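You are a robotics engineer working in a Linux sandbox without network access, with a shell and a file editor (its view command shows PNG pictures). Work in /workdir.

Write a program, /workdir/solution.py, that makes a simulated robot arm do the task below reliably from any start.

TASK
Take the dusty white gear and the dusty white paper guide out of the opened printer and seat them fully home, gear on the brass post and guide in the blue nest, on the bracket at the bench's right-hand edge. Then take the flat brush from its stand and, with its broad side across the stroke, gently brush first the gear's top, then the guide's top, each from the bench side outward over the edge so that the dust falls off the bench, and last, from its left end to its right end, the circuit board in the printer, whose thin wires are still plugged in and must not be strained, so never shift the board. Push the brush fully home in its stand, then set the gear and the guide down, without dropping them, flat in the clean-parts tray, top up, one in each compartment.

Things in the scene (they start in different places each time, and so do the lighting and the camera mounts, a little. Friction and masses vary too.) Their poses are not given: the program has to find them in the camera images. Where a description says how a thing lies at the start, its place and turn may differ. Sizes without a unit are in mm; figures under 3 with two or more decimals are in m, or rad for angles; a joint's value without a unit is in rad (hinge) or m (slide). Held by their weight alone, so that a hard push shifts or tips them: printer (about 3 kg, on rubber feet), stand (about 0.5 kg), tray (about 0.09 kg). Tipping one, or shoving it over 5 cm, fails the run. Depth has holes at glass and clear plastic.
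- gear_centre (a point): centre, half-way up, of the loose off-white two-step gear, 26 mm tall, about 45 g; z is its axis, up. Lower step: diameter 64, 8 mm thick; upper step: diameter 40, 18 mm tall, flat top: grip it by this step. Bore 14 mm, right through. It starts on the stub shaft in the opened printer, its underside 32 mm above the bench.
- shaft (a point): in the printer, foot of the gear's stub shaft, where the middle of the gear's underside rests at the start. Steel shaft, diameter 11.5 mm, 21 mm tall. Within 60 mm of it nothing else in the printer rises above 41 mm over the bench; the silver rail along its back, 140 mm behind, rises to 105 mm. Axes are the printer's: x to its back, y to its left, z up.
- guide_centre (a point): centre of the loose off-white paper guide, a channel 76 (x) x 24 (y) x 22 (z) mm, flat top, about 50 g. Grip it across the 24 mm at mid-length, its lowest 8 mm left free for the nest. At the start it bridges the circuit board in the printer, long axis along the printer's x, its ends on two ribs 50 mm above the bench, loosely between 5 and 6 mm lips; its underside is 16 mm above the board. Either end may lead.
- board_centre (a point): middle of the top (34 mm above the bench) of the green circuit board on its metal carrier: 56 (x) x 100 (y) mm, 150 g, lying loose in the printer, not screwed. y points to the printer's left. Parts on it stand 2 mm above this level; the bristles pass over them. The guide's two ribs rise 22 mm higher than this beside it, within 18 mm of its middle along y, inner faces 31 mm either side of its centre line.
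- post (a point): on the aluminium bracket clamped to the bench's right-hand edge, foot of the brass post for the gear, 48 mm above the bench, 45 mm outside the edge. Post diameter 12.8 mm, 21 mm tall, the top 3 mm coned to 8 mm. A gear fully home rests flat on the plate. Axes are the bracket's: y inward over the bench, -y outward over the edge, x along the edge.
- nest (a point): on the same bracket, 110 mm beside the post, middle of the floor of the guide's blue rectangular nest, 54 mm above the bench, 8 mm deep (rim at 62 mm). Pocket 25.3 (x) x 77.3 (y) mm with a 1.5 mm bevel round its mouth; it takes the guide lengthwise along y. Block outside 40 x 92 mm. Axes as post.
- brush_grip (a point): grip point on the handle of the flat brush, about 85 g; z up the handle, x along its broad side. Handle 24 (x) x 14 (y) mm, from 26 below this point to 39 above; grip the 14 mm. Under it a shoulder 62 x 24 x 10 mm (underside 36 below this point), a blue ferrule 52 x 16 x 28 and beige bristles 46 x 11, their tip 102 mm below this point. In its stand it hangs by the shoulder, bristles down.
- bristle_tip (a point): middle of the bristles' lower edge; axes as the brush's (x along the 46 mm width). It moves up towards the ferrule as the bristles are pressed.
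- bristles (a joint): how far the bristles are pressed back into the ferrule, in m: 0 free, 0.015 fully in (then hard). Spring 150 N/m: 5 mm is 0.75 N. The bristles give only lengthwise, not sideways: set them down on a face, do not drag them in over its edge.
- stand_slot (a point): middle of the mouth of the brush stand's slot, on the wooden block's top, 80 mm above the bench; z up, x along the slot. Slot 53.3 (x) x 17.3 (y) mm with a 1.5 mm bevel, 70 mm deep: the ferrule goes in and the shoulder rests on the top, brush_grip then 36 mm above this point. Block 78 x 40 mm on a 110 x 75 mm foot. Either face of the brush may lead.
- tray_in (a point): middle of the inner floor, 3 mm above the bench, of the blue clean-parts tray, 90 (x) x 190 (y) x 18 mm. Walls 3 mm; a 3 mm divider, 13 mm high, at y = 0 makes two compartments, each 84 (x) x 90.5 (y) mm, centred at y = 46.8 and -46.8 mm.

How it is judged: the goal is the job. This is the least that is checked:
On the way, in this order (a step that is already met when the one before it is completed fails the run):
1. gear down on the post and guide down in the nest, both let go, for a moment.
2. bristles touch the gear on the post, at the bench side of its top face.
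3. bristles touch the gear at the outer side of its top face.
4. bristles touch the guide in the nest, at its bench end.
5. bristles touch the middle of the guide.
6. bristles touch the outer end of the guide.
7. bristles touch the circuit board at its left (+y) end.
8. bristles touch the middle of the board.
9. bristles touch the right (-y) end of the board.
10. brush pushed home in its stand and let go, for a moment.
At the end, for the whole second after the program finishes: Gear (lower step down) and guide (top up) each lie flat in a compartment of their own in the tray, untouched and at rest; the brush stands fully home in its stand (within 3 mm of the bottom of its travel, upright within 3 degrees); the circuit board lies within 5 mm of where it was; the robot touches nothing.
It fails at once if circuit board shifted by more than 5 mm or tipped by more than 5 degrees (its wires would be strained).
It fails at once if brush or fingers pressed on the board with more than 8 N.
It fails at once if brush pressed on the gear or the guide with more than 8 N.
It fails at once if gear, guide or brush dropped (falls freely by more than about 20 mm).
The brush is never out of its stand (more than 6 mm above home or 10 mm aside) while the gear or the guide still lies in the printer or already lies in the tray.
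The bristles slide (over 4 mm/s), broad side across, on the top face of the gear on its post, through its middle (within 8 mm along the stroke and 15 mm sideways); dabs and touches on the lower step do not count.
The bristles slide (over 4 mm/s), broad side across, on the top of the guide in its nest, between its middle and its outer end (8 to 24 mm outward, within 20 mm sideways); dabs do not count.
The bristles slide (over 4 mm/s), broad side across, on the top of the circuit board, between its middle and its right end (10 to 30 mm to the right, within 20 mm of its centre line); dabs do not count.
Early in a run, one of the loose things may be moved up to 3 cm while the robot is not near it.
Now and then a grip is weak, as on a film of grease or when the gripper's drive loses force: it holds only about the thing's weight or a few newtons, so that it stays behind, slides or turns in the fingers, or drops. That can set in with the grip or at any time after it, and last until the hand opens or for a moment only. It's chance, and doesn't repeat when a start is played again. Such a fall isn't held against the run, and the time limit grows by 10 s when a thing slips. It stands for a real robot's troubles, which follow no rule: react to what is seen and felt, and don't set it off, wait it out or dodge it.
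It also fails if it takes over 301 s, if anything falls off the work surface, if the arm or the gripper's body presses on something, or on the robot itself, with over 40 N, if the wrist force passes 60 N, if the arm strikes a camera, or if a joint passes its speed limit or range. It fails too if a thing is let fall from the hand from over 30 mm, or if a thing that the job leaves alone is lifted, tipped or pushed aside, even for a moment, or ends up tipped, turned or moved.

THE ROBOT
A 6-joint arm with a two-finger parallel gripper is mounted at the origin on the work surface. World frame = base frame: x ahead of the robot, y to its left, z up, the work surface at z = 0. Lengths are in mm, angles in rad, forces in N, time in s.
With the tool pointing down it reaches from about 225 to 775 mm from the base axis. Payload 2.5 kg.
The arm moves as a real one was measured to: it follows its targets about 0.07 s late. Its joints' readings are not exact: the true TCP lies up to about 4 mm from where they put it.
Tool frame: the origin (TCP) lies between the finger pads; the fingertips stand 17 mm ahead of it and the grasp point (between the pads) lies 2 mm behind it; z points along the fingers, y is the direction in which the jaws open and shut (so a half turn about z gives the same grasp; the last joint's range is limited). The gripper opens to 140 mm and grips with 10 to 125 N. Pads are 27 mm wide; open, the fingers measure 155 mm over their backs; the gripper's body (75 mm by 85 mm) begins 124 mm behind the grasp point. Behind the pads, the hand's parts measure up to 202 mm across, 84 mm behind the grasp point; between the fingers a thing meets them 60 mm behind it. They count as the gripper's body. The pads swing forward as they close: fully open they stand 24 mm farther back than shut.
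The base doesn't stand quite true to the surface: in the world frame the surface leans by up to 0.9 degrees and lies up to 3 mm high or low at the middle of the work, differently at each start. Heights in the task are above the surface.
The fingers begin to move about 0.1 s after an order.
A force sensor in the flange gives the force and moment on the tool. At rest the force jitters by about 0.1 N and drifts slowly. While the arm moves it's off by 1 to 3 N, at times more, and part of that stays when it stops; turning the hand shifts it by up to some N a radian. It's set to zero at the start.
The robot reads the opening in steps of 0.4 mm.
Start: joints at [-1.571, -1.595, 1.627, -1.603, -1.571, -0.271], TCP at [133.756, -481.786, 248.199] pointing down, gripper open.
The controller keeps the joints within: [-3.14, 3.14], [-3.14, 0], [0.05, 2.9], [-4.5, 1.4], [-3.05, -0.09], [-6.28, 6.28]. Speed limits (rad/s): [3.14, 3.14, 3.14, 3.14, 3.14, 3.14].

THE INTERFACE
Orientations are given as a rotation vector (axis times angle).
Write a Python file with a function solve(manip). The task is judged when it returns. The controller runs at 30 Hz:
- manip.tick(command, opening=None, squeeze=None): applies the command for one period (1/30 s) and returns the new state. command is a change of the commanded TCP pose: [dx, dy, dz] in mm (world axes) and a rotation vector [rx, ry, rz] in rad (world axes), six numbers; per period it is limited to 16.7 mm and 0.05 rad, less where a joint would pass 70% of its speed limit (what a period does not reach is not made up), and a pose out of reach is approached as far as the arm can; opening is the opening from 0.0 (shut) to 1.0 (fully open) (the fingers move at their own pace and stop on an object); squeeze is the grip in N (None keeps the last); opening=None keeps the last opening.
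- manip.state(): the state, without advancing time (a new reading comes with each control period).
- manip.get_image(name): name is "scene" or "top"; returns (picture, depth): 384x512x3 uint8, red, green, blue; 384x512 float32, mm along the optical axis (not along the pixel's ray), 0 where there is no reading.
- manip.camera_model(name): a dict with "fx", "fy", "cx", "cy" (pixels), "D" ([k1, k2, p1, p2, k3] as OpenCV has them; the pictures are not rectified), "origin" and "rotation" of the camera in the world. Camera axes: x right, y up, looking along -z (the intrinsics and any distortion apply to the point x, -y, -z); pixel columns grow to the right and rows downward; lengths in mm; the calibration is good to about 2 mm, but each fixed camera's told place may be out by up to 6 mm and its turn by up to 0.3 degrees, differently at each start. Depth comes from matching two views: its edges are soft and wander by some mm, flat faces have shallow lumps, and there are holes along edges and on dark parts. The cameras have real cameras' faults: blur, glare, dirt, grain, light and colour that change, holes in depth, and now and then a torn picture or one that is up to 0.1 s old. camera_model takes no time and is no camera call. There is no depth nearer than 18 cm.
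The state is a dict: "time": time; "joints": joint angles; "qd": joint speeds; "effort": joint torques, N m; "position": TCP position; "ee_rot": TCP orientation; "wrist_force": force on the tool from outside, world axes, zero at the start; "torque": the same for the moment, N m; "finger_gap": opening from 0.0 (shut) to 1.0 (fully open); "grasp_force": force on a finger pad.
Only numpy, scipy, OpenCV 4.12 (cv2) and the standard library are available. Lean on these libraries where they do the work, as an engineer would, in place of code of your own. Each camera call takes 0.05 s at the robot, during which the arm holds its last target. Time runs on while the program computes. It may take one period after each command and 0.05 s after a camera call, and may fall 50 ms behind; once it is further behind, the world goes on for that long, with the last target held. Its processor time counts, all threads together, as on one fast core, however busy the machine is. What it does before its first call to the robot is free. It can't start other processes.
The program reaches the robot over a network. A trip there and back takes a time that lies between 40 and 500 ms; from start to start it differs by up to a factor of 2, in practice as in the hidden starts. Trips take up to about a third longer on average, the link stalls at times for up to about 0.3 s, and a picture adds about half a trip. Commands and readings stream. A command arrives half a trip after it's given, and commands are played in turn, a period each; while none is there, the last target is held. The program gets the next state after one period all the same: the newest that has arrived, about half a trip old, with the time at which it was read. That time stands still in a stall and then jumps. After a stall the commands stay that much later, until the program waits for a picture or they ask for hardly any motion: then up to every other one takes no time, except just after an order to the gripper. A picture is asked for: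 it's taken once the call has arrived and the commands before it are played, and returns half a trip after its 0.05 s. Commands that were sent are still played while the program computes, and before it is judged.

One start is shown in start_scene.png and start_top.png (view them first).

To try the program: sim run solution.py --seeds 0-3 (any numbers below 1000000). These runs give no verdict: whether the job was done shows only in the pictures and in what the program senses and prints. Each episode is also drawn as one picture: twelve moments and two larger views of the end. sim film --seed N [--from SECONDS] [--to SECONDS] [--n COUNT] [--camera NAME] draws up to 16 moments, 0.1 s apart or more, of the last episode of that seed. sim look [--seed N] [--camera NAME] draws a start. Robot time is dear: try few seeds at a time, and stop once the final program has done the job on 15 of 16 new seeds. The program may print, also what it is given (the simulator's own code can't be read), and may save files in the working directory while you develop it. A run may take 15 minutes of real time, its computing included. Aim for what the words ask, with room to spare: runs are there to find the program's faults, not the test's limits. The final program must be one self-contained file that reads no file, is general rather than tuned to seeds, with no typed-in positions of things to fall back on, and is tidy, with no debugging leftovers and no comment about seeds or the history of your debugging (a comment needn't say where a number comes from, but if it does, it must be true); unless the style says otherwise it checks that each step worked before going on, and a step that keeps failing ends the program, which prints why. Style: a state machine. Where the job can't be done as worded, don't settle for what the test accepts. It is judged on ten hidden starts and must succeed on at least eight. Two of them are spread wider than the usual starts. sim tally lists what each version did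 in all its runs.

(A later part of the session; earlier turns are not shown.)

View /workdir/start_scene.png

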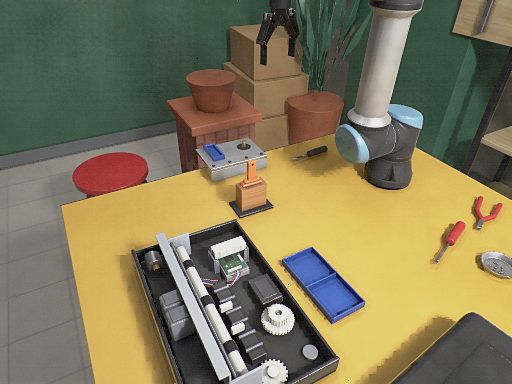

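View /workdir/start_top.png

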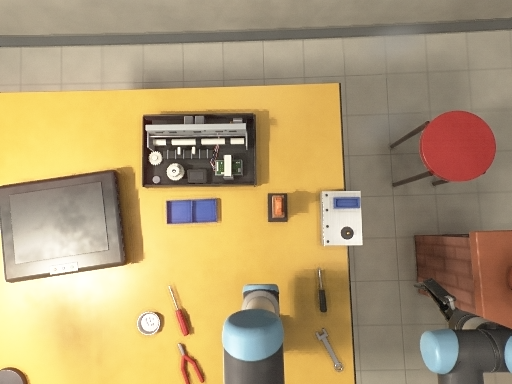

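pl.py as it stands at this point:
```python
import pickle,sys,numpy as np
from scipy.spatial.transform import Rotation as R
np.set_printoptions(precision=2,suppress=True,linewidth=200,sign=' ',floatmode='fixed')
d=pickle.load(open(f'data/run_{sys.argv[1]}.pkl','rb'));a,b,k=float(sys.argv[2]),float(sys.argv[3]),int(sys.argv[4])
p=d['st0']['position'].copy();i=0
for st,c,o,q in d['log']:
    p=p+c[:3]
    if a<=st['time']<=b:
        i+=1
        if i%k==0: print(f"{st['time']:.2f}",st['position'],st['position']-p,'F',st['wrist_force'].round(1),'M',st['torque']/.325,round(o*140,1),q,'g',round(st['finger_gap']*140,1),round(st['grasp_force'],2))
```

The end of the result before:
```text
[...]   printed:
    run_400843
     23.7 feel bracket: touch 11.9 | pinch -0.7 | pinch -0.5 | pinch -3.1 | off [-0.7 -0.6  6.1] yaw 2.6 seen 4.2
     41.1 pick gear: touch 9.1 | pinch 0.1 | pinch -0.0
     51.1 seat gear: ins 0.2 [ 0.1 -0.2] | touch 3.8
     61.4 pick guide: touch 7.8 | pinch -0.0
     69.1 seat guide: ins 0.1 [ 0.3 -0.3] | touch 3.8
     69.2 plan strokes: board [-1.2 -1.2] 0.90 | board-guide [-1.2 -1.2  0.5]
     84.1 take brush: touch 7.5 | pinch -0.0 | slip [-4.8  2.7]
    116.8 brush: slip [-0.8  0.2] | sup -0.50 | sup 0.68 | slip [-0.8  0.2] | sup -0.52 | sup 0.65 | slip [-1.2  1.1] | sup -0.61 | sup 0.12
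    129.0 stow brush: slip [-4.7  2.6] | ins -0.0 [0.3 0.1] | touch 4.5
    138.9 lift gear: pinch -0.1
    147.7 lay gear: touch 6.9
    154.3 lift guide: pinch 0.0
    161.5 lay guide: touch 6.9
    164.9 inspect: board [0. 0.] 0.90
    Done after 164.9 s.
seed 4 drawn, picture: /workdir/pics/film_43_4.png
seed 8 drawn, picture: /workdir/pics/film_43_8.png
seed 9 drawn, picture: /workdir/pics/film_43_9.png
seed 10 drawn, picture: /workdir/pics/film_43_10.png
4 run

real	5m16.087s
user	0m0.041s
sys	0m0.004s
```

```bash
cd /workdir; python3 pl.py 389622 139 146.5 4; sim film --seed 9 --from 86 --to 117 --n 16; sim tally | tail -4
```

View /workdir/pics/film_43_8.png

```text
139.10 [ 324.29 -349.83   73.96] [-0.03  0.02 -0.01] F [ 7.50  0.90  0.50] M [-0.01 -0.01 -0.27] 45.3 15 g 48.7 0.0
139.23 [ 324.30 -349.83   73.97] [-0.02  0.02 -0.00] F [ 7.40  1.00  0.30] M [ 0.01 -0.04 -0.25] 42.7 15 g 46.0 0.0
139.37 [ 324.31 -349.83   73.97] [-0.01  0.02  0.01] F [ 7.50  0.70  0.10] M [ 0.03 -0.01 -0.28] 40.0 15 g 43.2 0.0
139.50 [ 324.30 -349.83   73.97] [-0.02  0.02 -0.00] F [ 7.60  1.00  0.40] M [ 0.10 -0.02 -0.27] 37.3 15 g 40.9 0.04
139.63 [ 324.34 -349.91   74.08] [ 0.02 -0.07  0.12] F [ 7.40  0.90  2.60] M [ 0.55  0.24 -0.28] 34.7 15 g 38.5 14.14
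139.77 [ 324.36 -349.92   74.11] [ 0.04 -0.07  0.14] F [ 7.20  0.90  2.40] M [ 0.44  0.17 -0.26] 33.5 15 g 38.5 14.59
139.90 [ 324.30 -349.86   74.01] [-0.02 -0.01  0.04] F [ 7.40  0.30  0.20] M [ 0.02  0.02 -0.24] 33.1 15 g 38.9 4.49
140.03 [ 324.29 -349.84   73.98] [-0.03  0.00  0.02] F [ 7.30  0.50  0.60] M [ 0.04  0.03 -0.24] 0.0 30 g 38.9 2.6
140.17 [ 324.28 -349.84   73.96] [-0.03  0.00 -0.00] F [ 7.10  0.90  0.70] M [ 0.03 -0.00 -0.25] 0.0 30 g 38.9 2.58
140.24 [ 324.31 -349.84   73.98] [-0.01  0.00  0.01] F [ 7.30  0.40  0.80] M [ 0.03  0.05 -0.25] 0.0 30 g 38.9 2.58
140.43 [ 324.30 -349.84   73.97] [-0.02  0.01  0.01] F [ 7.40  0.60  0.40] M [ 0.04 -0.01 -0.24] 52.0 10 g 38.9 2.58
140.57 [ 324.34 -349.91   74.07] [ 0.02 -0.07  0.10] F [ 7.40  0.20  1.30] M [ 0.01 -0.11 -0.23] 52.0 10 g 38.5 11.2
140.70 [ 324.29 -349.84   73.98] [-0.03  0.01  0.01] F [ 7.30  0.40  0.50] M [ 0.03  0.01 -0.23] 52.0 10 g 51.5 0.0
140.83 [ 324.29 -349.82   73.94] [-0.03  0.03 -0.02] F [ 7.30  0.50  0.70] M [ 0.02  0.01 -0.25] 52.0 10 g 51.9 0.0
140.97 [ 324.30 -349.81   73.95] [-0.02  0.03 -0.01] F [ 7.20  0.40  0.70] M [ 0.03 -0.01 -0.24] 52.0 10 g 51.9 0.0
141.10 [ 324.28 -349.85   73.96] [-0.04  0.00 -0.01] F [ 7.30  0.40  0.40] M [ 0.03 -0.01 -0.24] 50.0 15 g 51.9 0.0
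141.22 [ 324.29 -349.82   73.95] [-0.02  0.03 -0.02] F [ 7.00  0.40  0.70] M [ 0.02 -0.04 -0.23] 47.3 15 g 51.9 0.0
141.37 [ 324.29 -349.84   73.97] [-0.03  0.01  0.00] F [ 7.20  0.40  0.70] M [ 0.02  0.00 -0.22] 45.5 15 g 49.9 0.0
141.50 [ 324.28 -349.83   73.95] [-0.03  0.01 -0.01] F [ 7.30  0.40  0.60] M [ 0.04  0.00 -0.23] 42.9 15 g 47.2 0.0
141.63 [ 324.29 -349.82   73.96] [-0.03  0.02 -0.01] F [ 7.10  0.30  0.70] M [ 0.03 -0.02 -0.25] 41.1 15 g 45.2 0.0
141.77 [ 324.28 -349.86   73.97] [-0.04 -0.01  0.01] F [ 7.20  0.20  0.70] M [ 0.02 -0.03 -0.23] 38.5 15 g 42.8 0.0
141.90 [ 324.29 -349.84   73.97] [-0.03  0.01 -0.00] F [ 7.30  0.50  0.40] M [ 0.02 -0.01 -0.25] 36.7 15 g 40.9 0.0
142.03 [ 324.30 -349.86   73.99] [-0.02 -0.01  0.03] F [ 7.00  0.30  1.30] M [ 0.14  0.05 -0.26] 34.0 15 g 38.5 5.37
142.16 [ 324.33 -349.92   74.07] [ 0.01 -0.07  0.10] F [ 7.10  0.60  2.30] M [ 0.20  0.10 -0.26] 33.1 15 g 38.1 14.78
142.29 [ 324.34 -349.90   74.07] [ 0.02 -0.05  0.10] F [ 7.40  0.40  2.00] M [ 0.06  0.02 -0.21] 33.1 15 g 38.1 14.83
142.43 [ 324.30 -349.83   73.98] [-0.02  0.01  0.02] F [ 7.50  0.20  0.50] M [ 0.01 -0.01 -0.27] 0.0 30 g 38.9 3.19
142.57 [ 324.30 -349.85   73.99] [-0.02 -0.01  0.02] F [ 7.40  0.40  0.60] M [ 0.04  0.01 -0.24] 0.0 30 g 38.9 3.08
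142.70 [ 324.30 -349.86   74.00] [-0.02 -0.01  0.04] F [ 7.60  0.60  0.30] M [ 0.02 -0.00 -0.25] 0.0 30 g 38.9 3.07
142.83 [ 324.30 -349.85   73.97] [-0.02 -0.00  0.00] F [ 7.30  0.50  0.50] M [-0.00 -0.02 -0.24] 52.0 10 g 38.9 3.07
142.97 [ 324.32 -349.89   74.03] [ 0.00 -0.05  0.06] F [ 7.30  0.70  0.40] M [-0.00 -0.03 -0.26] 52.0 10 g 39.3 0.25
143.10 [ 324.28 -349.81   73.95] [-0.04  0.04 -0.02] F [ 7.10  0.70  0.40] M [-0.01 -0.03 -0.24] 52.0 10 g 51.9 0.0
143.23 [ 324.30 -349.82   73.96] [-0.02  0.03 -0.01] F [ 7.30  0.60  0.30] M [-0.01 -0.01 -0.23] 52.0 10 g 51.9 0.0
143.37 [ 324.29 -349.82   73.95] [-0.02  0.03 -0.01] F [ 7.10  0.60  0.40] M [-0.01 -0.05 -0.24] 51.3 15 g 51.9 0.0
143.50 [ 324.32 -349.83   73.97] [ 0.00  0.02  0.00] F [ 7.20  0.50  0.20] M [-0.01 -0.02 -0.25] 48.7 15 g 51.9 0.0
143.63 [ 324.29 -349.81   73.95] [-0.03  0.04 -0.02] F [ 7.00  0.50  0.20] M [ 0.02 -0.01 -0.24] 46.9 15 g 51.1 0.0
143.77 [ 324.30 -349.82   73.93] [-0.02  0.03 -0.03] F [ 7.30  0.60  0.30] M [ 0.02 -0.00 -0.24] 44.2 15 g 48.3 0.0
143.90 [ 324.30 -349.81   73.95] [-0.02  0.04 -0.01] F [ 7.20  0.70  0.30] M [ 0.01 -0.02 -0.25] 41.8 15 g 46.8 0.0
144.03 [ 324.30 -349.82   73.96] [-0.02  0.02 -0.01] F [ 7.20  0.60  0.40] M [ 0.00 -0.02 -0.25] 40.0 15 g 44.0 0.0
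144.17 [ 324.29 -349.82   73.95] [-0.03  0.02 -0.01] F [ 7.20  0.70  0.10] M [ 0.02 -0.03 -0.23] 37.4 15 g 41.7 0.0
144.30 [ 324.29 -349.82   73.95] [-0.03  0.03 -0.02] F [ 7.20  0.60  0.10] M [ 0.01 -0.06 -0.23] 35.6 15 g 39.7 0.0
144.43 [ 324.35 -349.92   74.08] [ 0.04 -0.07  0.12] F [ 7.00  0.80  1.80] M [ 0.22  0.04 -0.24] 33.5 15 g 38.1 14.79
144.56 [ 324.33 -349.92   74.08] [ 0.02 -0.07  0.11] F [ 7.20  0.80  2.00] M [ 0.18  0.06 -0.24] 33.1 15 g 38.1 14.79
144.70 [ 324.33 -349.91   74.07] [ 0.02 -0.07  0.10] F [ 7.00  0.60  1.90] M [ 0.17  0.05 -0.24] 33.1 15 g 38.1 14.79
144.83 [ 324.33 -349.92   74.07] [ 0.01 -0.07  0.10] F [ 7.10  0.50  2.00] M [ 0.17  0.07 -0.23] 0.0 30 g 38.1 14.79
144.97 [ 324.40 -350.01   74.17] [ 0.08 -0.16  0.21] F [ 7.20  0.90  3.50] M [ 0.16  0.06 -0.25] 0.0 30 g 37.3 29.85
145.10 [ 324.39 -350.02   74.18] [ 0.07 -0.18  0.22] F [ 7.30  0.90  3.30] M [ 0.17  0.06 -0.26] 0.0 30 g 37.3 29.85
145.23 [ 324.38 -350.03   74.19] [ 0.05 -0.19 -0.35] F [ 7.00  0.90  3.40] M [ 0.14  0.03 -0.25] 0.0 30 g 37.3 29.85
145.37 [ 324.38 -350.03   74.21] [ 0.04 -0.19 -4.59] F [ 7.20  0.70  2.70] M [-0.15 -0.15 -0.27] 0.0 30 g 37.3 29.8
145.49 [ 324.26 -349.73   75.41] [ -0.13   0.10 -10.56] F [ 7.30  0.50 -1.10] M [-0.00 -0.06 -0.25] 0.0 30 g 37.3 29.56
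145.63 [ 324.29 -349.71   81.03] [ -0.14   0.11 -12.75] F [ 7.60  0.30 -0.80] M [ 0.00 -0.04 -0.26] 0.0 30 g 37.3 29.56
145.77 [ 324.36 -349.76   88.65] [ -0.10   0.05 -11.09] F [ 6.60  0.80 -0.40] M [ 0.02 -0.02 -0.26] 0.0 30 g 37.3 29.56
145.85 [ 324.41 -349.79   93.49] [-0.06  0.02 -8.47] F [ 7.70  0.40 -1.40] M [-0.01 -0.07 -0.26] 0.0 30 g 37.3 29.56
146.03 [ 324.48 -349.85  100.85] [ 0.01 -0.04 -1.12] F [ 8.20  0.50  0.30] M [-0.01 -0.06 -0.28] 0.0 30 g 37.3 29.57
146.17 [ 324.46 -349.79  101.93] [-0.02  0.01 -2.03] F [ 7.60  0.80 -0.90] M [-0.03 -0.05 -0.26] 0.0 30 g 37.3 29.57
146.30 [ 324.34 -349.58  103.60] [ -0.22   0.21 -15.41] F [ 7.80  0.80 -1.90] M [ 0.00 -0.05 -0.28] 0.0 30 g 37.3 29.56
146.43 [ 324.38 -349.52  115.90] [ -0.32   0.23 -28.41] F [ 8.90  0.40 -1.20] M [ 0.01 -0.05 -0.27] 0.0 30 g 37.3 29.56
picture: /workdir/pics/part_0_9.png
version 7, cap.py: 24 runs, on seeds 4-27; peak wrist force 0 N, highest fall 0 mm, largest shift of a thing to be left alone 0 mm
version 8, dev.py: 4 runs, on seeds 4-7; peak wrist force 27 N, highest fall 0 mm, largest shift of a thing to be left alone 0 mm
version 9, dev.py: 4 runs, on seeds 4,8-10; peak wrist force 19 N, highest fall 0 mm, largest shift of a thing to be left alone 0 mm
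The program as it stands hasn't run.
```

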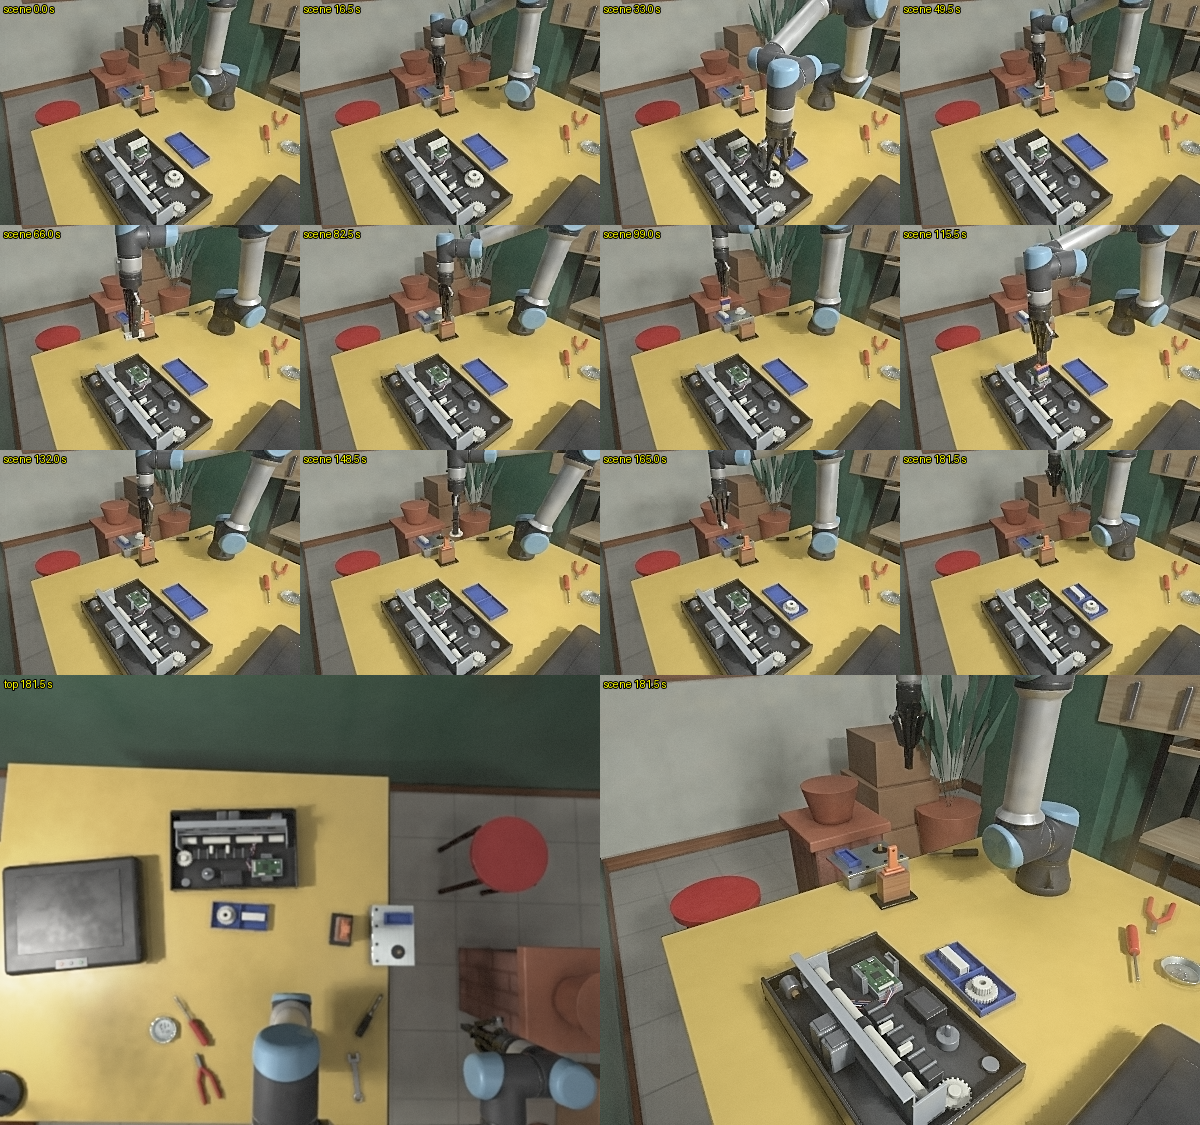

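View /workdir/pics/part_0_9.png

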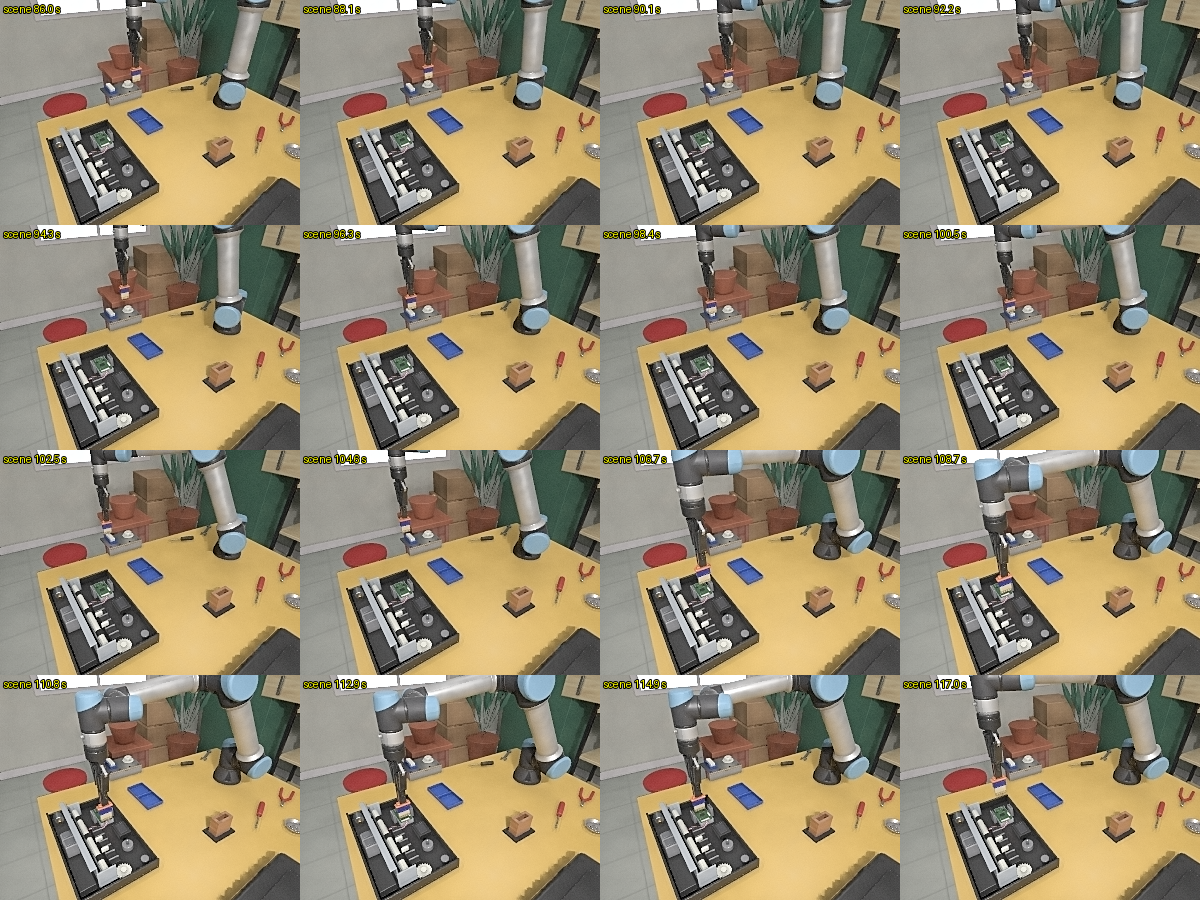

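```bash
cd /workdir; cat > p_inj.py <<'E'

PLANS = {350780: [('pick gear', 'stay'), ('lay guide', 200)], 358484: [('seat gear', 330), ('take brush', 'high')],
         396416: [('seat guide', 250), ('lift gear', 'stay')], 373675: [('take brush', 'stay'), ('lay gear', 350)],
         355211: [('brush', 100)]}
def inject(job):
    rec = job.arm.manip; arm = job.arm
    plan = list(PLANS.get(int(abs(rec.m.camera_model('top')['origin'][0]) * 1000), []))
    cur = {'state': None, 'n': 0, 'from': None}
    def mark(n, f):
        def g():
            cur['state'] = n; cur['from'] = arm.target; return f()
        return g
    job.states = {n: (mark(n, f), a, b) for n, (f, a, b) in job.states.items()}
    tick = rec.tick
    def t(c, o=None, q=None):
        if plan and plan[0][0] == cur['state'] and arm.held_width and plan[0][1] != 'high':
            how = plan[0][1]
            if how == 'stay' or np.linalg.norm((arm.position - cur['from'])[:2]) > how:
                cur['n'] = (34 if cur['state'] == 'take brush' else 18) if how == 'stay' else 8; cur['w'] = arm.held_width + 5
                print('INJECT', round(arm.time, 1), plan.pop(0), arm.position)
        if cur['n'] > 0:
            cur['n'] -= 1; o = cur['w'] / 140
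        return tick(c, o, q)
    rec.tick = t
    hold = arm.hold
    def h(w, q):
        if plan and plan[0] == (cur['state'], 'high'):
            print('INJECT', plan.pop(0)); arm.set_opening(w + 6); arm.move(arm.target + up(20)); arm.settle(); arm.pinch(w)
        hold(w, q)
    arm.hold = h
E
cat dev.py p_inj.py > inj.py; time sim run inj.py --seeds 11-14
```

```text
seed 11: ran (221.75 s, 6.82 s of it while the program computed)
  peaks (forces smoothed over 0.04 s; joint_speed as a share of its limit): {'wrist_N': 17.71, 'joint_speed': 0.55}
  printed:
    run_350780
     26.1 feel bracket: touch 24.7 | pinch 4.1 | pinch -0.5 | pinch 0.9 | off [ 4.1 -0.6 -6.7] yaw 0.1 seen -0.3
    INJECT 42.9 ('pick gear', 'stay') [603.8 347.5  36.8]
     43.7 pick gear: touch 7.5 | pinch 3.3 | pinch -0.4
    43.7 s, pick gear: it slipped out of the fingers
     69.8 pick gear: touch 14.0 | pinch 0.3 | pinch -0.6
     80.5 seat gear: ins 0.1 [ 0.2 -0.3] | touch 4.0
     91.1 pick guide: touch 7.8 | pinch 0.0
     99.6 seat guide: ins 0.2 [ 0.2 -0.2] | touch 3.7
     99.7 plan strokes: board [-2.7 -0.3] 0.73 | board-guide [-2.7 -0.3 -1.1]
    114.8 take brush: touch 7.8 | pinch 0.0 | slip [-0.2 -2.7]
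    148.5 brush: slip [ 1.6 -0.4] | sup -0.53 | sup 0.30 | slip [1.6 0.4] | sup -0.81 | sup 0.12 | slip [-2.2 -0.6] | sup -0.80 | sup 0.06
    162.8 stow brush: slip [-0.4 -1.9] | ins 0.0 [0.2 0.1] | touch 4.5
    173.2 lift gear: pinch -0.0
    181.3 lay gear: touch 7.0
    188.1 lift guide: pinch -0.0
    INJECT 189.7 ('lay guide', 200) [ 515.6 -185.7  125.1]
    190.2 s, lay guide: it slipped out of the fingers
    207.9 lift guide: touch 11.0 | pinch 0.1
    214.9 lay guide: touch 7.0
    218.7 inspect: board [-0.4  0.1] 0.65
    Done after 218.7 s.
seed 12: stopped at 71.34 s: the force at the wrist passed 60 N (71.34 s, 3.37 s of it while the program computed)
  peaks (forces smoothed over 0.04 s; joint_speed as a share of its limit): {'wrist_N': 63.77, 'joint_speed': 0.53}
  printed:
    run_358484
     24.7 feel bracket: touch 23.9 | pinch -0.5 | pinch -6.8 | pinch -0.6 | off [-0.7 -6.8 -5.9] yaw -2.4 seen -2.1
     43.4 pick gear: touch 10.3 | pinch 0.1 | pinch 1.3
    INJECT 45.8 ('seat gear', 330) [ 498.3 -108.8  125. ]
    46.3 s, seat gear: it slipped out of the fingers
     64.6 pick gear: touch 13.9 | pinch 0.1
    64.6 s, pick gear: a finger landed on something
    66.4 s, backing off: the hand ran into something
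    66.4 s, find gear: the hand ran into something
    68.2 s, backing off: the hand ran into something
    68.3 s, find gear: the hand ran into something
    70.1 s, backing off: the hand ran into something
    70.1 s, find gear: the hand ran into something
    71.0 s, backing off: the hand ran into something
    71.1 s, find gear: the hand ran into something
seed 13: ran (145.37 s, 9.43 s of it while the program computed)
  peaks (forces smoothed over 0.04 s; joint_speed as a share of its limit): {'wrist_N': 38.8, 'joint_speed': 0.51}
  printed:
    run_396416
     25.4 feel bracket: touch 17.1 | pinch -5.7 | pinch -3.4 | pinch -0.7 | off [-5.7 -3.4  0.9] yaw -0.2 seen 0.1
     44.2 pick gear: touch 8.7 | pinch 0.9 | pinch -0.4
     55.5 seat gear: ins 0.7 [ 0.1 -0.2] | touch 3.5
     68.0 pick guide: touch 8.2 | pinch 0.0
    INJECT 70.2 ('seat guide', 250) [559.2 -99.1 185. ]
    70.8 s, seat guide: it slipped out of the fingers
     89.1 pick guide: touch 9.7
    89.1 s, pick guide: the grip did not settle
    108.6 pick guide: touch 9.8
    108.6 s, pick guide: the grip did not settle
    128.0 pick guide: touch 9.8
    128.0 s, pick guide: the grip did not settle
    142.9 pick guide: touch 18.0
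    142.9 s, pick guide: a finger landed on something
    Giving up: 'pick guide' keeps failing (a finger landed on something).
seed 14: ran (230.2 s, 6.04 s of it while the program computed)
  peaks (forces smoothed over 0.04 s; joint_speed as a share of its limit): {'wrist_N': 22.33, 'joint_speed': 0.58}
  printed:
    run_373675
     25.9 feel bracket: touch 23.6 | pinch -0.1 | pinch -4.5 | pinch -3.4 | off [-0.1 -4.5 -5.6] yaw -1.6 seen 0.1
     44.1 pick gear: touch 7.8 | pinch 3.1 | pinch -2.6
     55.7 seat gear: ins 0.3 [ 0.1 -0.3] | touch 3.8
     67.4 pick guide: touch 8.0 | pinch -0.0
     76.7 seat guide: ins -0.0 [ 0.2 -0.2] | touch 3.9
     76.8 plan strokes: board [-0.4 -0.3] 0.86 | board-guide [-0.4 -0.3 -0.9]
    INJECT 90.5 ('take brush', 'stay') [ 526.5 -142.8   91.5]
     91.9 take brush: touch 7.3 | pinch -0.0
    91.9 s, take brush: it slipped out of the fingers
    110.9 take brush: touch 7.1 | pinch -0.0 | slip [-1.6  1.4]
    143.5 brush: slip [0.9 0.7] | sup -0.53 | sup 0.29 | slip [0.  0.8] | sup -0.23 | sup 0.48 | slip [-2.9  2.1] | sup -0.53 | sup 0.62
    156.3 stow brush: slip [-0.8  1.8] | ins 0.0 [ 0.2 -0.2] | touch 4.5
    164.8 lift gear: pinch -0.1
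    INJECT 167.3 ('lay gear', 350) [341.3   7.3 125. ]
    167.8 s, lay gear: it slipped out of the fingers
    193.4 lift gear: touch 14.0 | pinch 0.1 | pinch -0.7
    202.0 lay gear: touch 7.3
    211.1 lift guide: pinch 0.0
    221.9 lay guide: touch 7.1
    227.3 inspect: board [-0.1  0.1] 0.86
    Done after 227.3 s.
seed 11 drawn, picture: /workdir/pics/film_47_11.png
seed 12 drawn, picture: /workdir/pics/film_47_12.png
seed 13 drawn, picture: /workdir/pics/film_47_13.png
seed 14 drawn, picture: /workdir/pics/film_47_14.png
4 run

real	6m19.232s
user	0m0.032s
sys	0m0.012s
```

View /workdir/pics/film_47_12.png

View /workdir/pics/film_47_13.png

```bash
cd /workdir; python3 pl.py 358484 57 67 5;  python3 pl.py 396416 81 90 8
```

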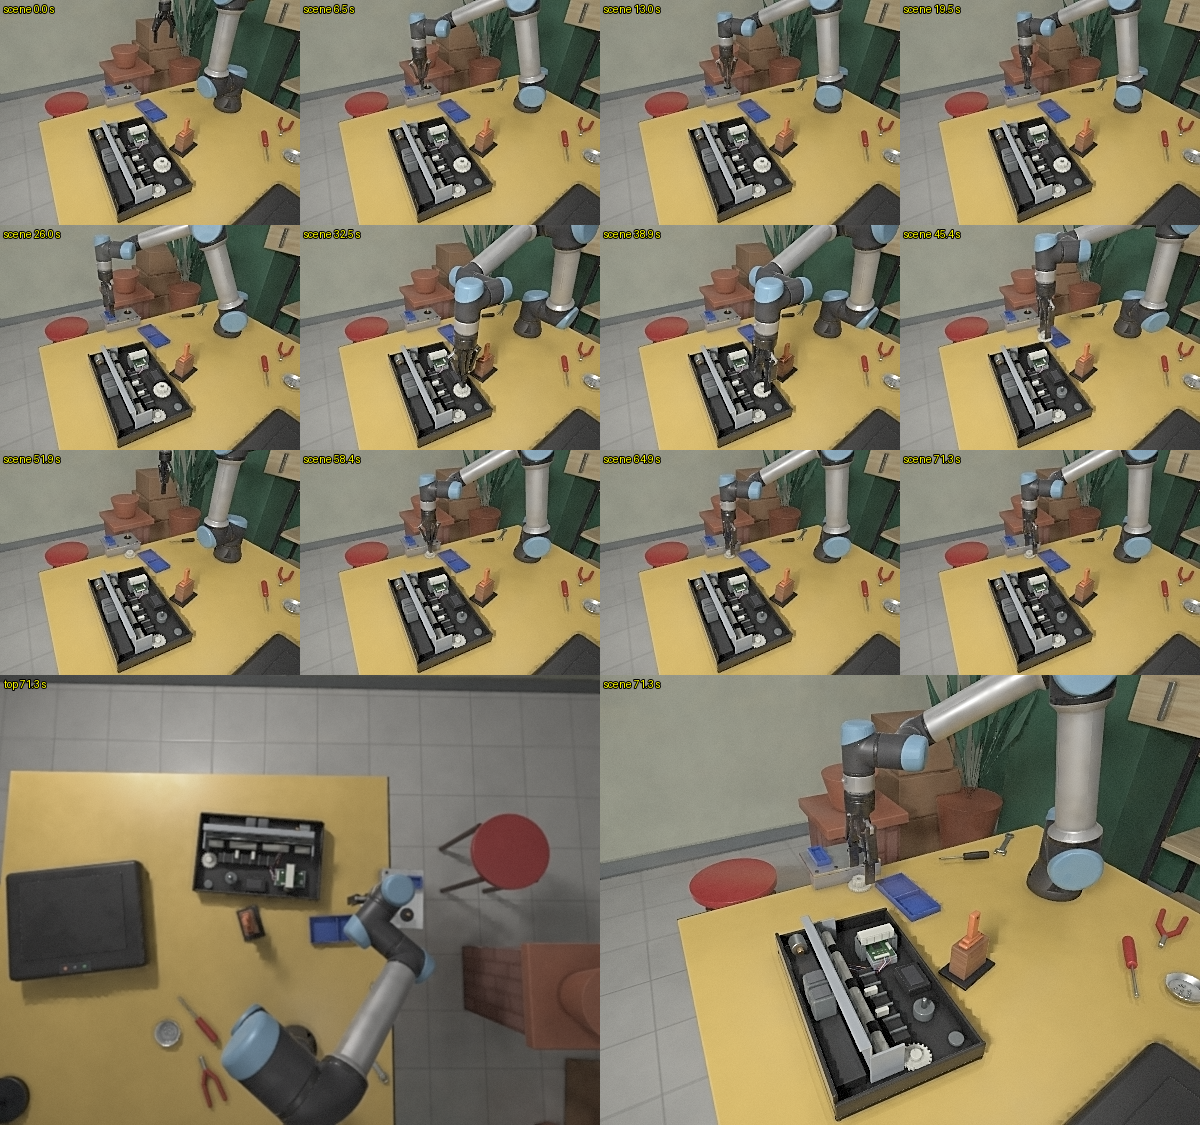

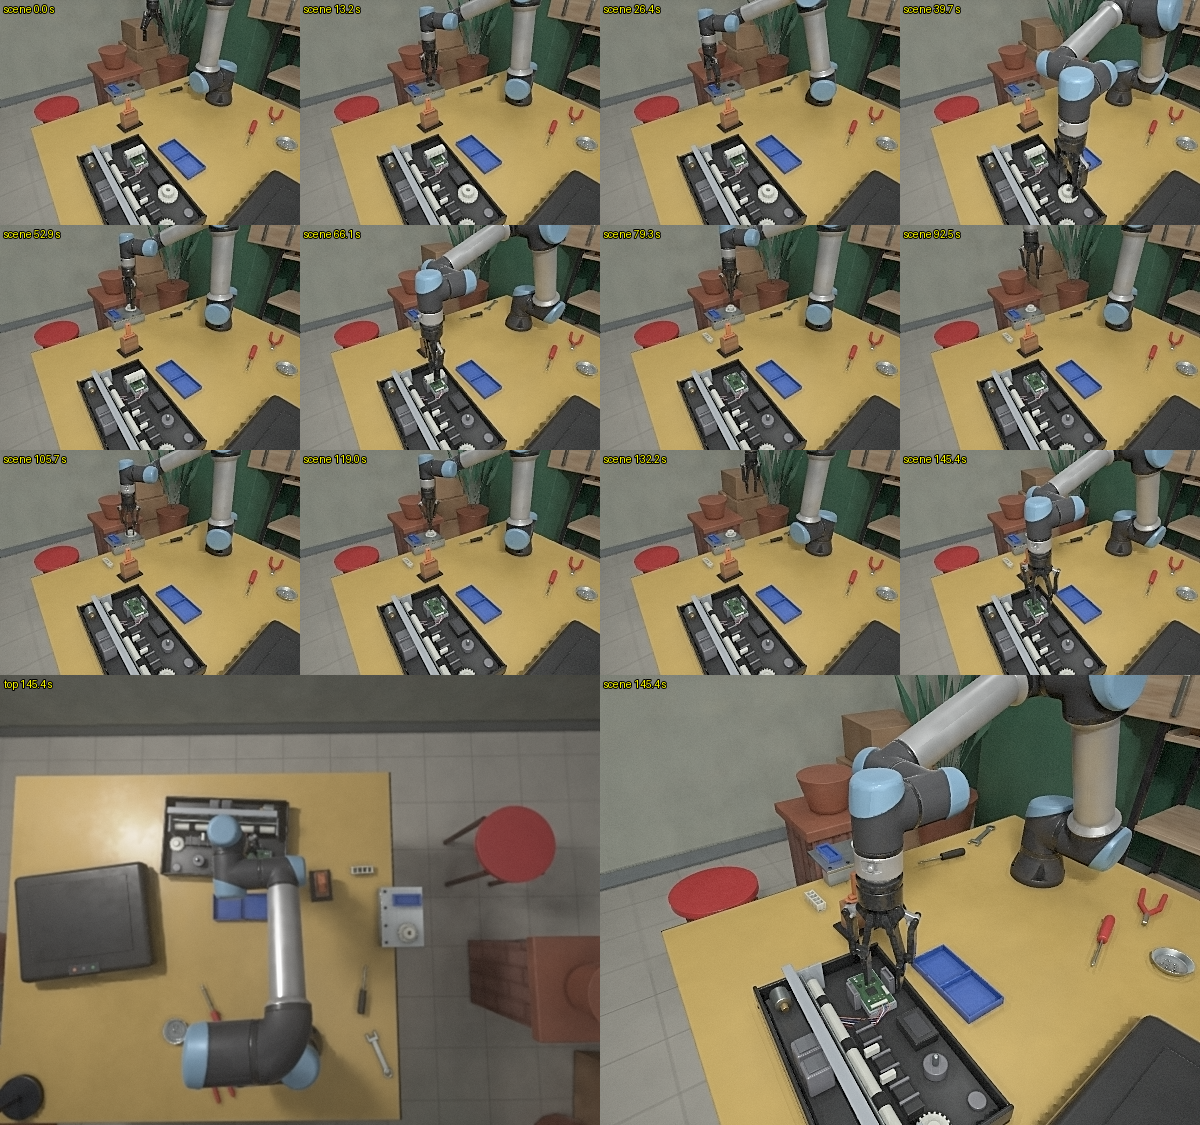

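```text
81.24 [ 374.79 -339.95   89.14] [-0.02 -0.02  1.03] F [ 1.60  2.10 -0.30] M [ 0.01 -0.01 -0.11] 0.0 10 g 0.0 0.0
81.52 [ 374.79 -339.88   89.24] [-0.04  0.07 -2.36] F [ 1.80  1.50 -0.60] M [-0.01 -0.02 -0.09] 42.0 10 g 0.0 0.0
81.78 [ 374.81 -339.96   91.61] [-0.01 -0.02  0.01] F [ 1.30  1.40  0.40] M [-0.02 -0.01 -0.14] 42.0 10 g 28.7 0.0
82.05 [ 374.84 -339.98   90.25] [ 0.04 -0.06  2.53] F [ 1.00  1.80  0.40] M [-0.01 -0.05 -0.13] 42.0 10 g 42.1 0.0
82.31 [ 374.76 -339.91   85.38] [-0.02 -0.01  2.66] F [ 1.20  1.80  0.90] M [ 0.01 -0.06 -0.08] 42.0 10 g 42.1 0.0
82.58 [ 374.75 -339.89   80.35] [ 0.00 -0.01  2.43] F [ 1.20  2.20  0.40] M [ 0.04 -0.04 -0.07] 42.0 10 g 42.1 0.0
82.85 [ 374.69 -339.83   76.58] [-0.06  0.04 -0.02] F [ 1.20  1.50  0.30] M [-0.01 -0.06 -0.10] 42.0 10 g 42.1 0.0
83.12 [ 374.72 -339.86   76.60] [-0.02  0.02 -0.00] F [ 1.10  1.50  0.20] M [-0.01 -0.03 -0.06] 42.0 10 g 42.1 0.0
83.38 [ 374.73 -339.87   76.62] [-0.01  0.00  0.01] F [ 1.00  1.60  0.10] M [ 0.00 -0.03 -0.06] 36.7 15 g 40.1 0.0
83.64 [ 374.73 -339.87   76.60] [-0.02  0.01 -0.00] F [ 0.50  1.40  0.60] M [-0.12  0.24 -0.05] 31.3 15 g 35.0 0.48
83.92 [ 374.79 -339.97   76.77] [ 0.05 -0.10  0.17] F [ 0.40  1.60  1.70] M [ 0.23  0.21 -0.00] 27.6 15 g 32.6 16.79
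84.18 [ 374.78 -339.97   76.76] [ 0.04 -0.09  0.16] F [ 0.40  1.50  1.90] M [ 0.22  0.18 -0.02] 27.6 15 g 32.6 16.8
84.44 [ 374.78 -339.97   76.75] [ 0.04 -0.09  0.15] F [ 0.40  1.50  1.90] M [ 0.23  0.19 -0.02] 27.6 15 g 32.6 16.8
84.72 [ 374.78 -339.98   76.76] [ 0.04 -0.10  0.16] F [ 0.50  1.70  2.20] M [ 0.22  0.20 -0.00] 27.6 15 g 32.6 16.8
84.98 [ 374.78 -339.98   76.76] [ 0.04 -0.10  0.15] F [ 0.40  1.60  2.00] M [ 0.20  0.18 -0.05] 27.6 15 g 32.6 16.8
85.25 [ 374.79 -339.97   76.76] [ 0.04 -0.09  0.16] F [ 0.50  1.70  1.90] M [ 0.22  0.19 -0.01] 27.6 15 g 32.6 16.8
85.51 [ 374.78 -339.96   76.76] [ 0.03 -0.09  0.15] F [ 0.50  1.60  1.90] M [ 0.21  0.19  0.00] 27.6 15 g 32.6 16.8
85.78 [ 374.78 -339.98   76.77] [ 0.04 -0.11  0.17] F [ 0.70  1.50  1.90] M [ 0.23  0.21 -0.03] 27.6 15 g 32.6 16.8
86.05 [ 374.78 -339.96   76.73] [ 0.04 -0.08  0.13] F [ 0.40  1.70  2.00] M [ 0.20  0.21 -0.01] 27.6 15 g 32.6 16.8
86.32 [ 374.78 -339.96   76.76] [ 0.04 -0.08  0.16] F [ 0.30  1.60  2.10] M [ 0.23  0.19 -0.01] 27.6 15 g 32.6 16.8
86.58 [ 374.78 -339.95   76.74] [ 0.04 -0.07  0.14] F [ 0.50  1.70  1.90] M [ 0.21  0.20 -0.03] 27.6 15 g 32.6 16.8
86.85 [ 374.79 -339.96   76.76] [ 0.05 -0.09  0.16] F [ 0.50  1.70  2.10] M [ 0.20  0.19 -0.01] 27.6 15 g 32.6 16.8
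87.11 [ 374.77 -339.97   76.75] [ 0.03 -0.09  0.15] F [ 0.40  1.60  1.80] M [ 0.21  0.21 -0.00] 27.6 15 g 32.6 16.8
87.38 [ 374.78 -339.97   76.76] [ 0.04 -0.09  0.16] F [ 0.40  1.50  2.00] M [ 0.19  0.21  0.00] 27.6 15 g 32.6 16.8
87.65 [ 374.78 -339.99   76.76] [ 0.03 -0.11  0.16] F [ 0.40  1.70  1.90] M [ 0.21  0.20 -0.03] 27.6 15 g 32.6 16.8
87.92 [ 374.79 -339.97   76.76] [ 0.05 -0.10  0.16] F [ 0.50  1.70  2.00] M [ 0.18  0.20 -0.02] 27.6 15 g 32.6 16.8
88.17 [ 374.80 -339.96   76.76] [ 0.05 -0.08  0.16] F [ 0.50  1.90  2.00] M [ 0.22  0.20 -0.00] 27.6 15 g 32.6 16.8
88.45 [ 374.80 -339.96   76.77] [ 0.05 -0.09  0.17] F [ 0.50  1.70  2.00] M [ 0.22  0.21  0.01] 27.6 15 g 32.6 16.8
88.71 [ 374.79 -339.96   76.75] [ 0.05 -0.09  0.15] F [ 0.50  1.70  2.00] M [ 0.21  0.21 -0.04] 27.6 15 g 32.6 16.8
88.98 [ 374.79 -339.97   76.76] [ 0.05 -0.10  0.16] F [ 0.40  1.80  2.00] M [ 0.21  0.19 -0.02] 27.6 15 g 32.6 16.8
89.25 [ 374.78 -339.98   76.77] [ 0.00 -0.01  0.02] F [ 0.40  1.40  1.70] M [ 0.17  0.20 -0.02] 44.6 10 g 32.6 16.79
89.50 [ 374.75 -339.98   76.76] [-0.03 -0.00 -1.36] F [ 0.50  1.50 -0.30] M [-0.05  0.01 -0.04] 44.6 10 g 44.8 0.0
89.78 [ 374.77 -339.95   83.39] [-0.09  0.09 -7.82] F [ 0.60  1.10  0.50] M [ 0.04 -0.06 -0.05] 44.6 10 g 44.8 0.0
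Traceback (most recent call last):
  File "/workdir/pl.py", line 4, in <module>
    d=pickle.load(open(f'data/run_{sys.argv[1]}.pkl','rb'));a,b,k=float(sys.argv[2]),float(sys.argv[3]),int(sys.argv[4])
                  ~~~~^^^^^^^^^^^^^^^^^^^^^^^^^^^^^^^^^^^^
FileNotFoundError: [Errno 2] No such file or directory: 'data/run_358484.pkl'
```

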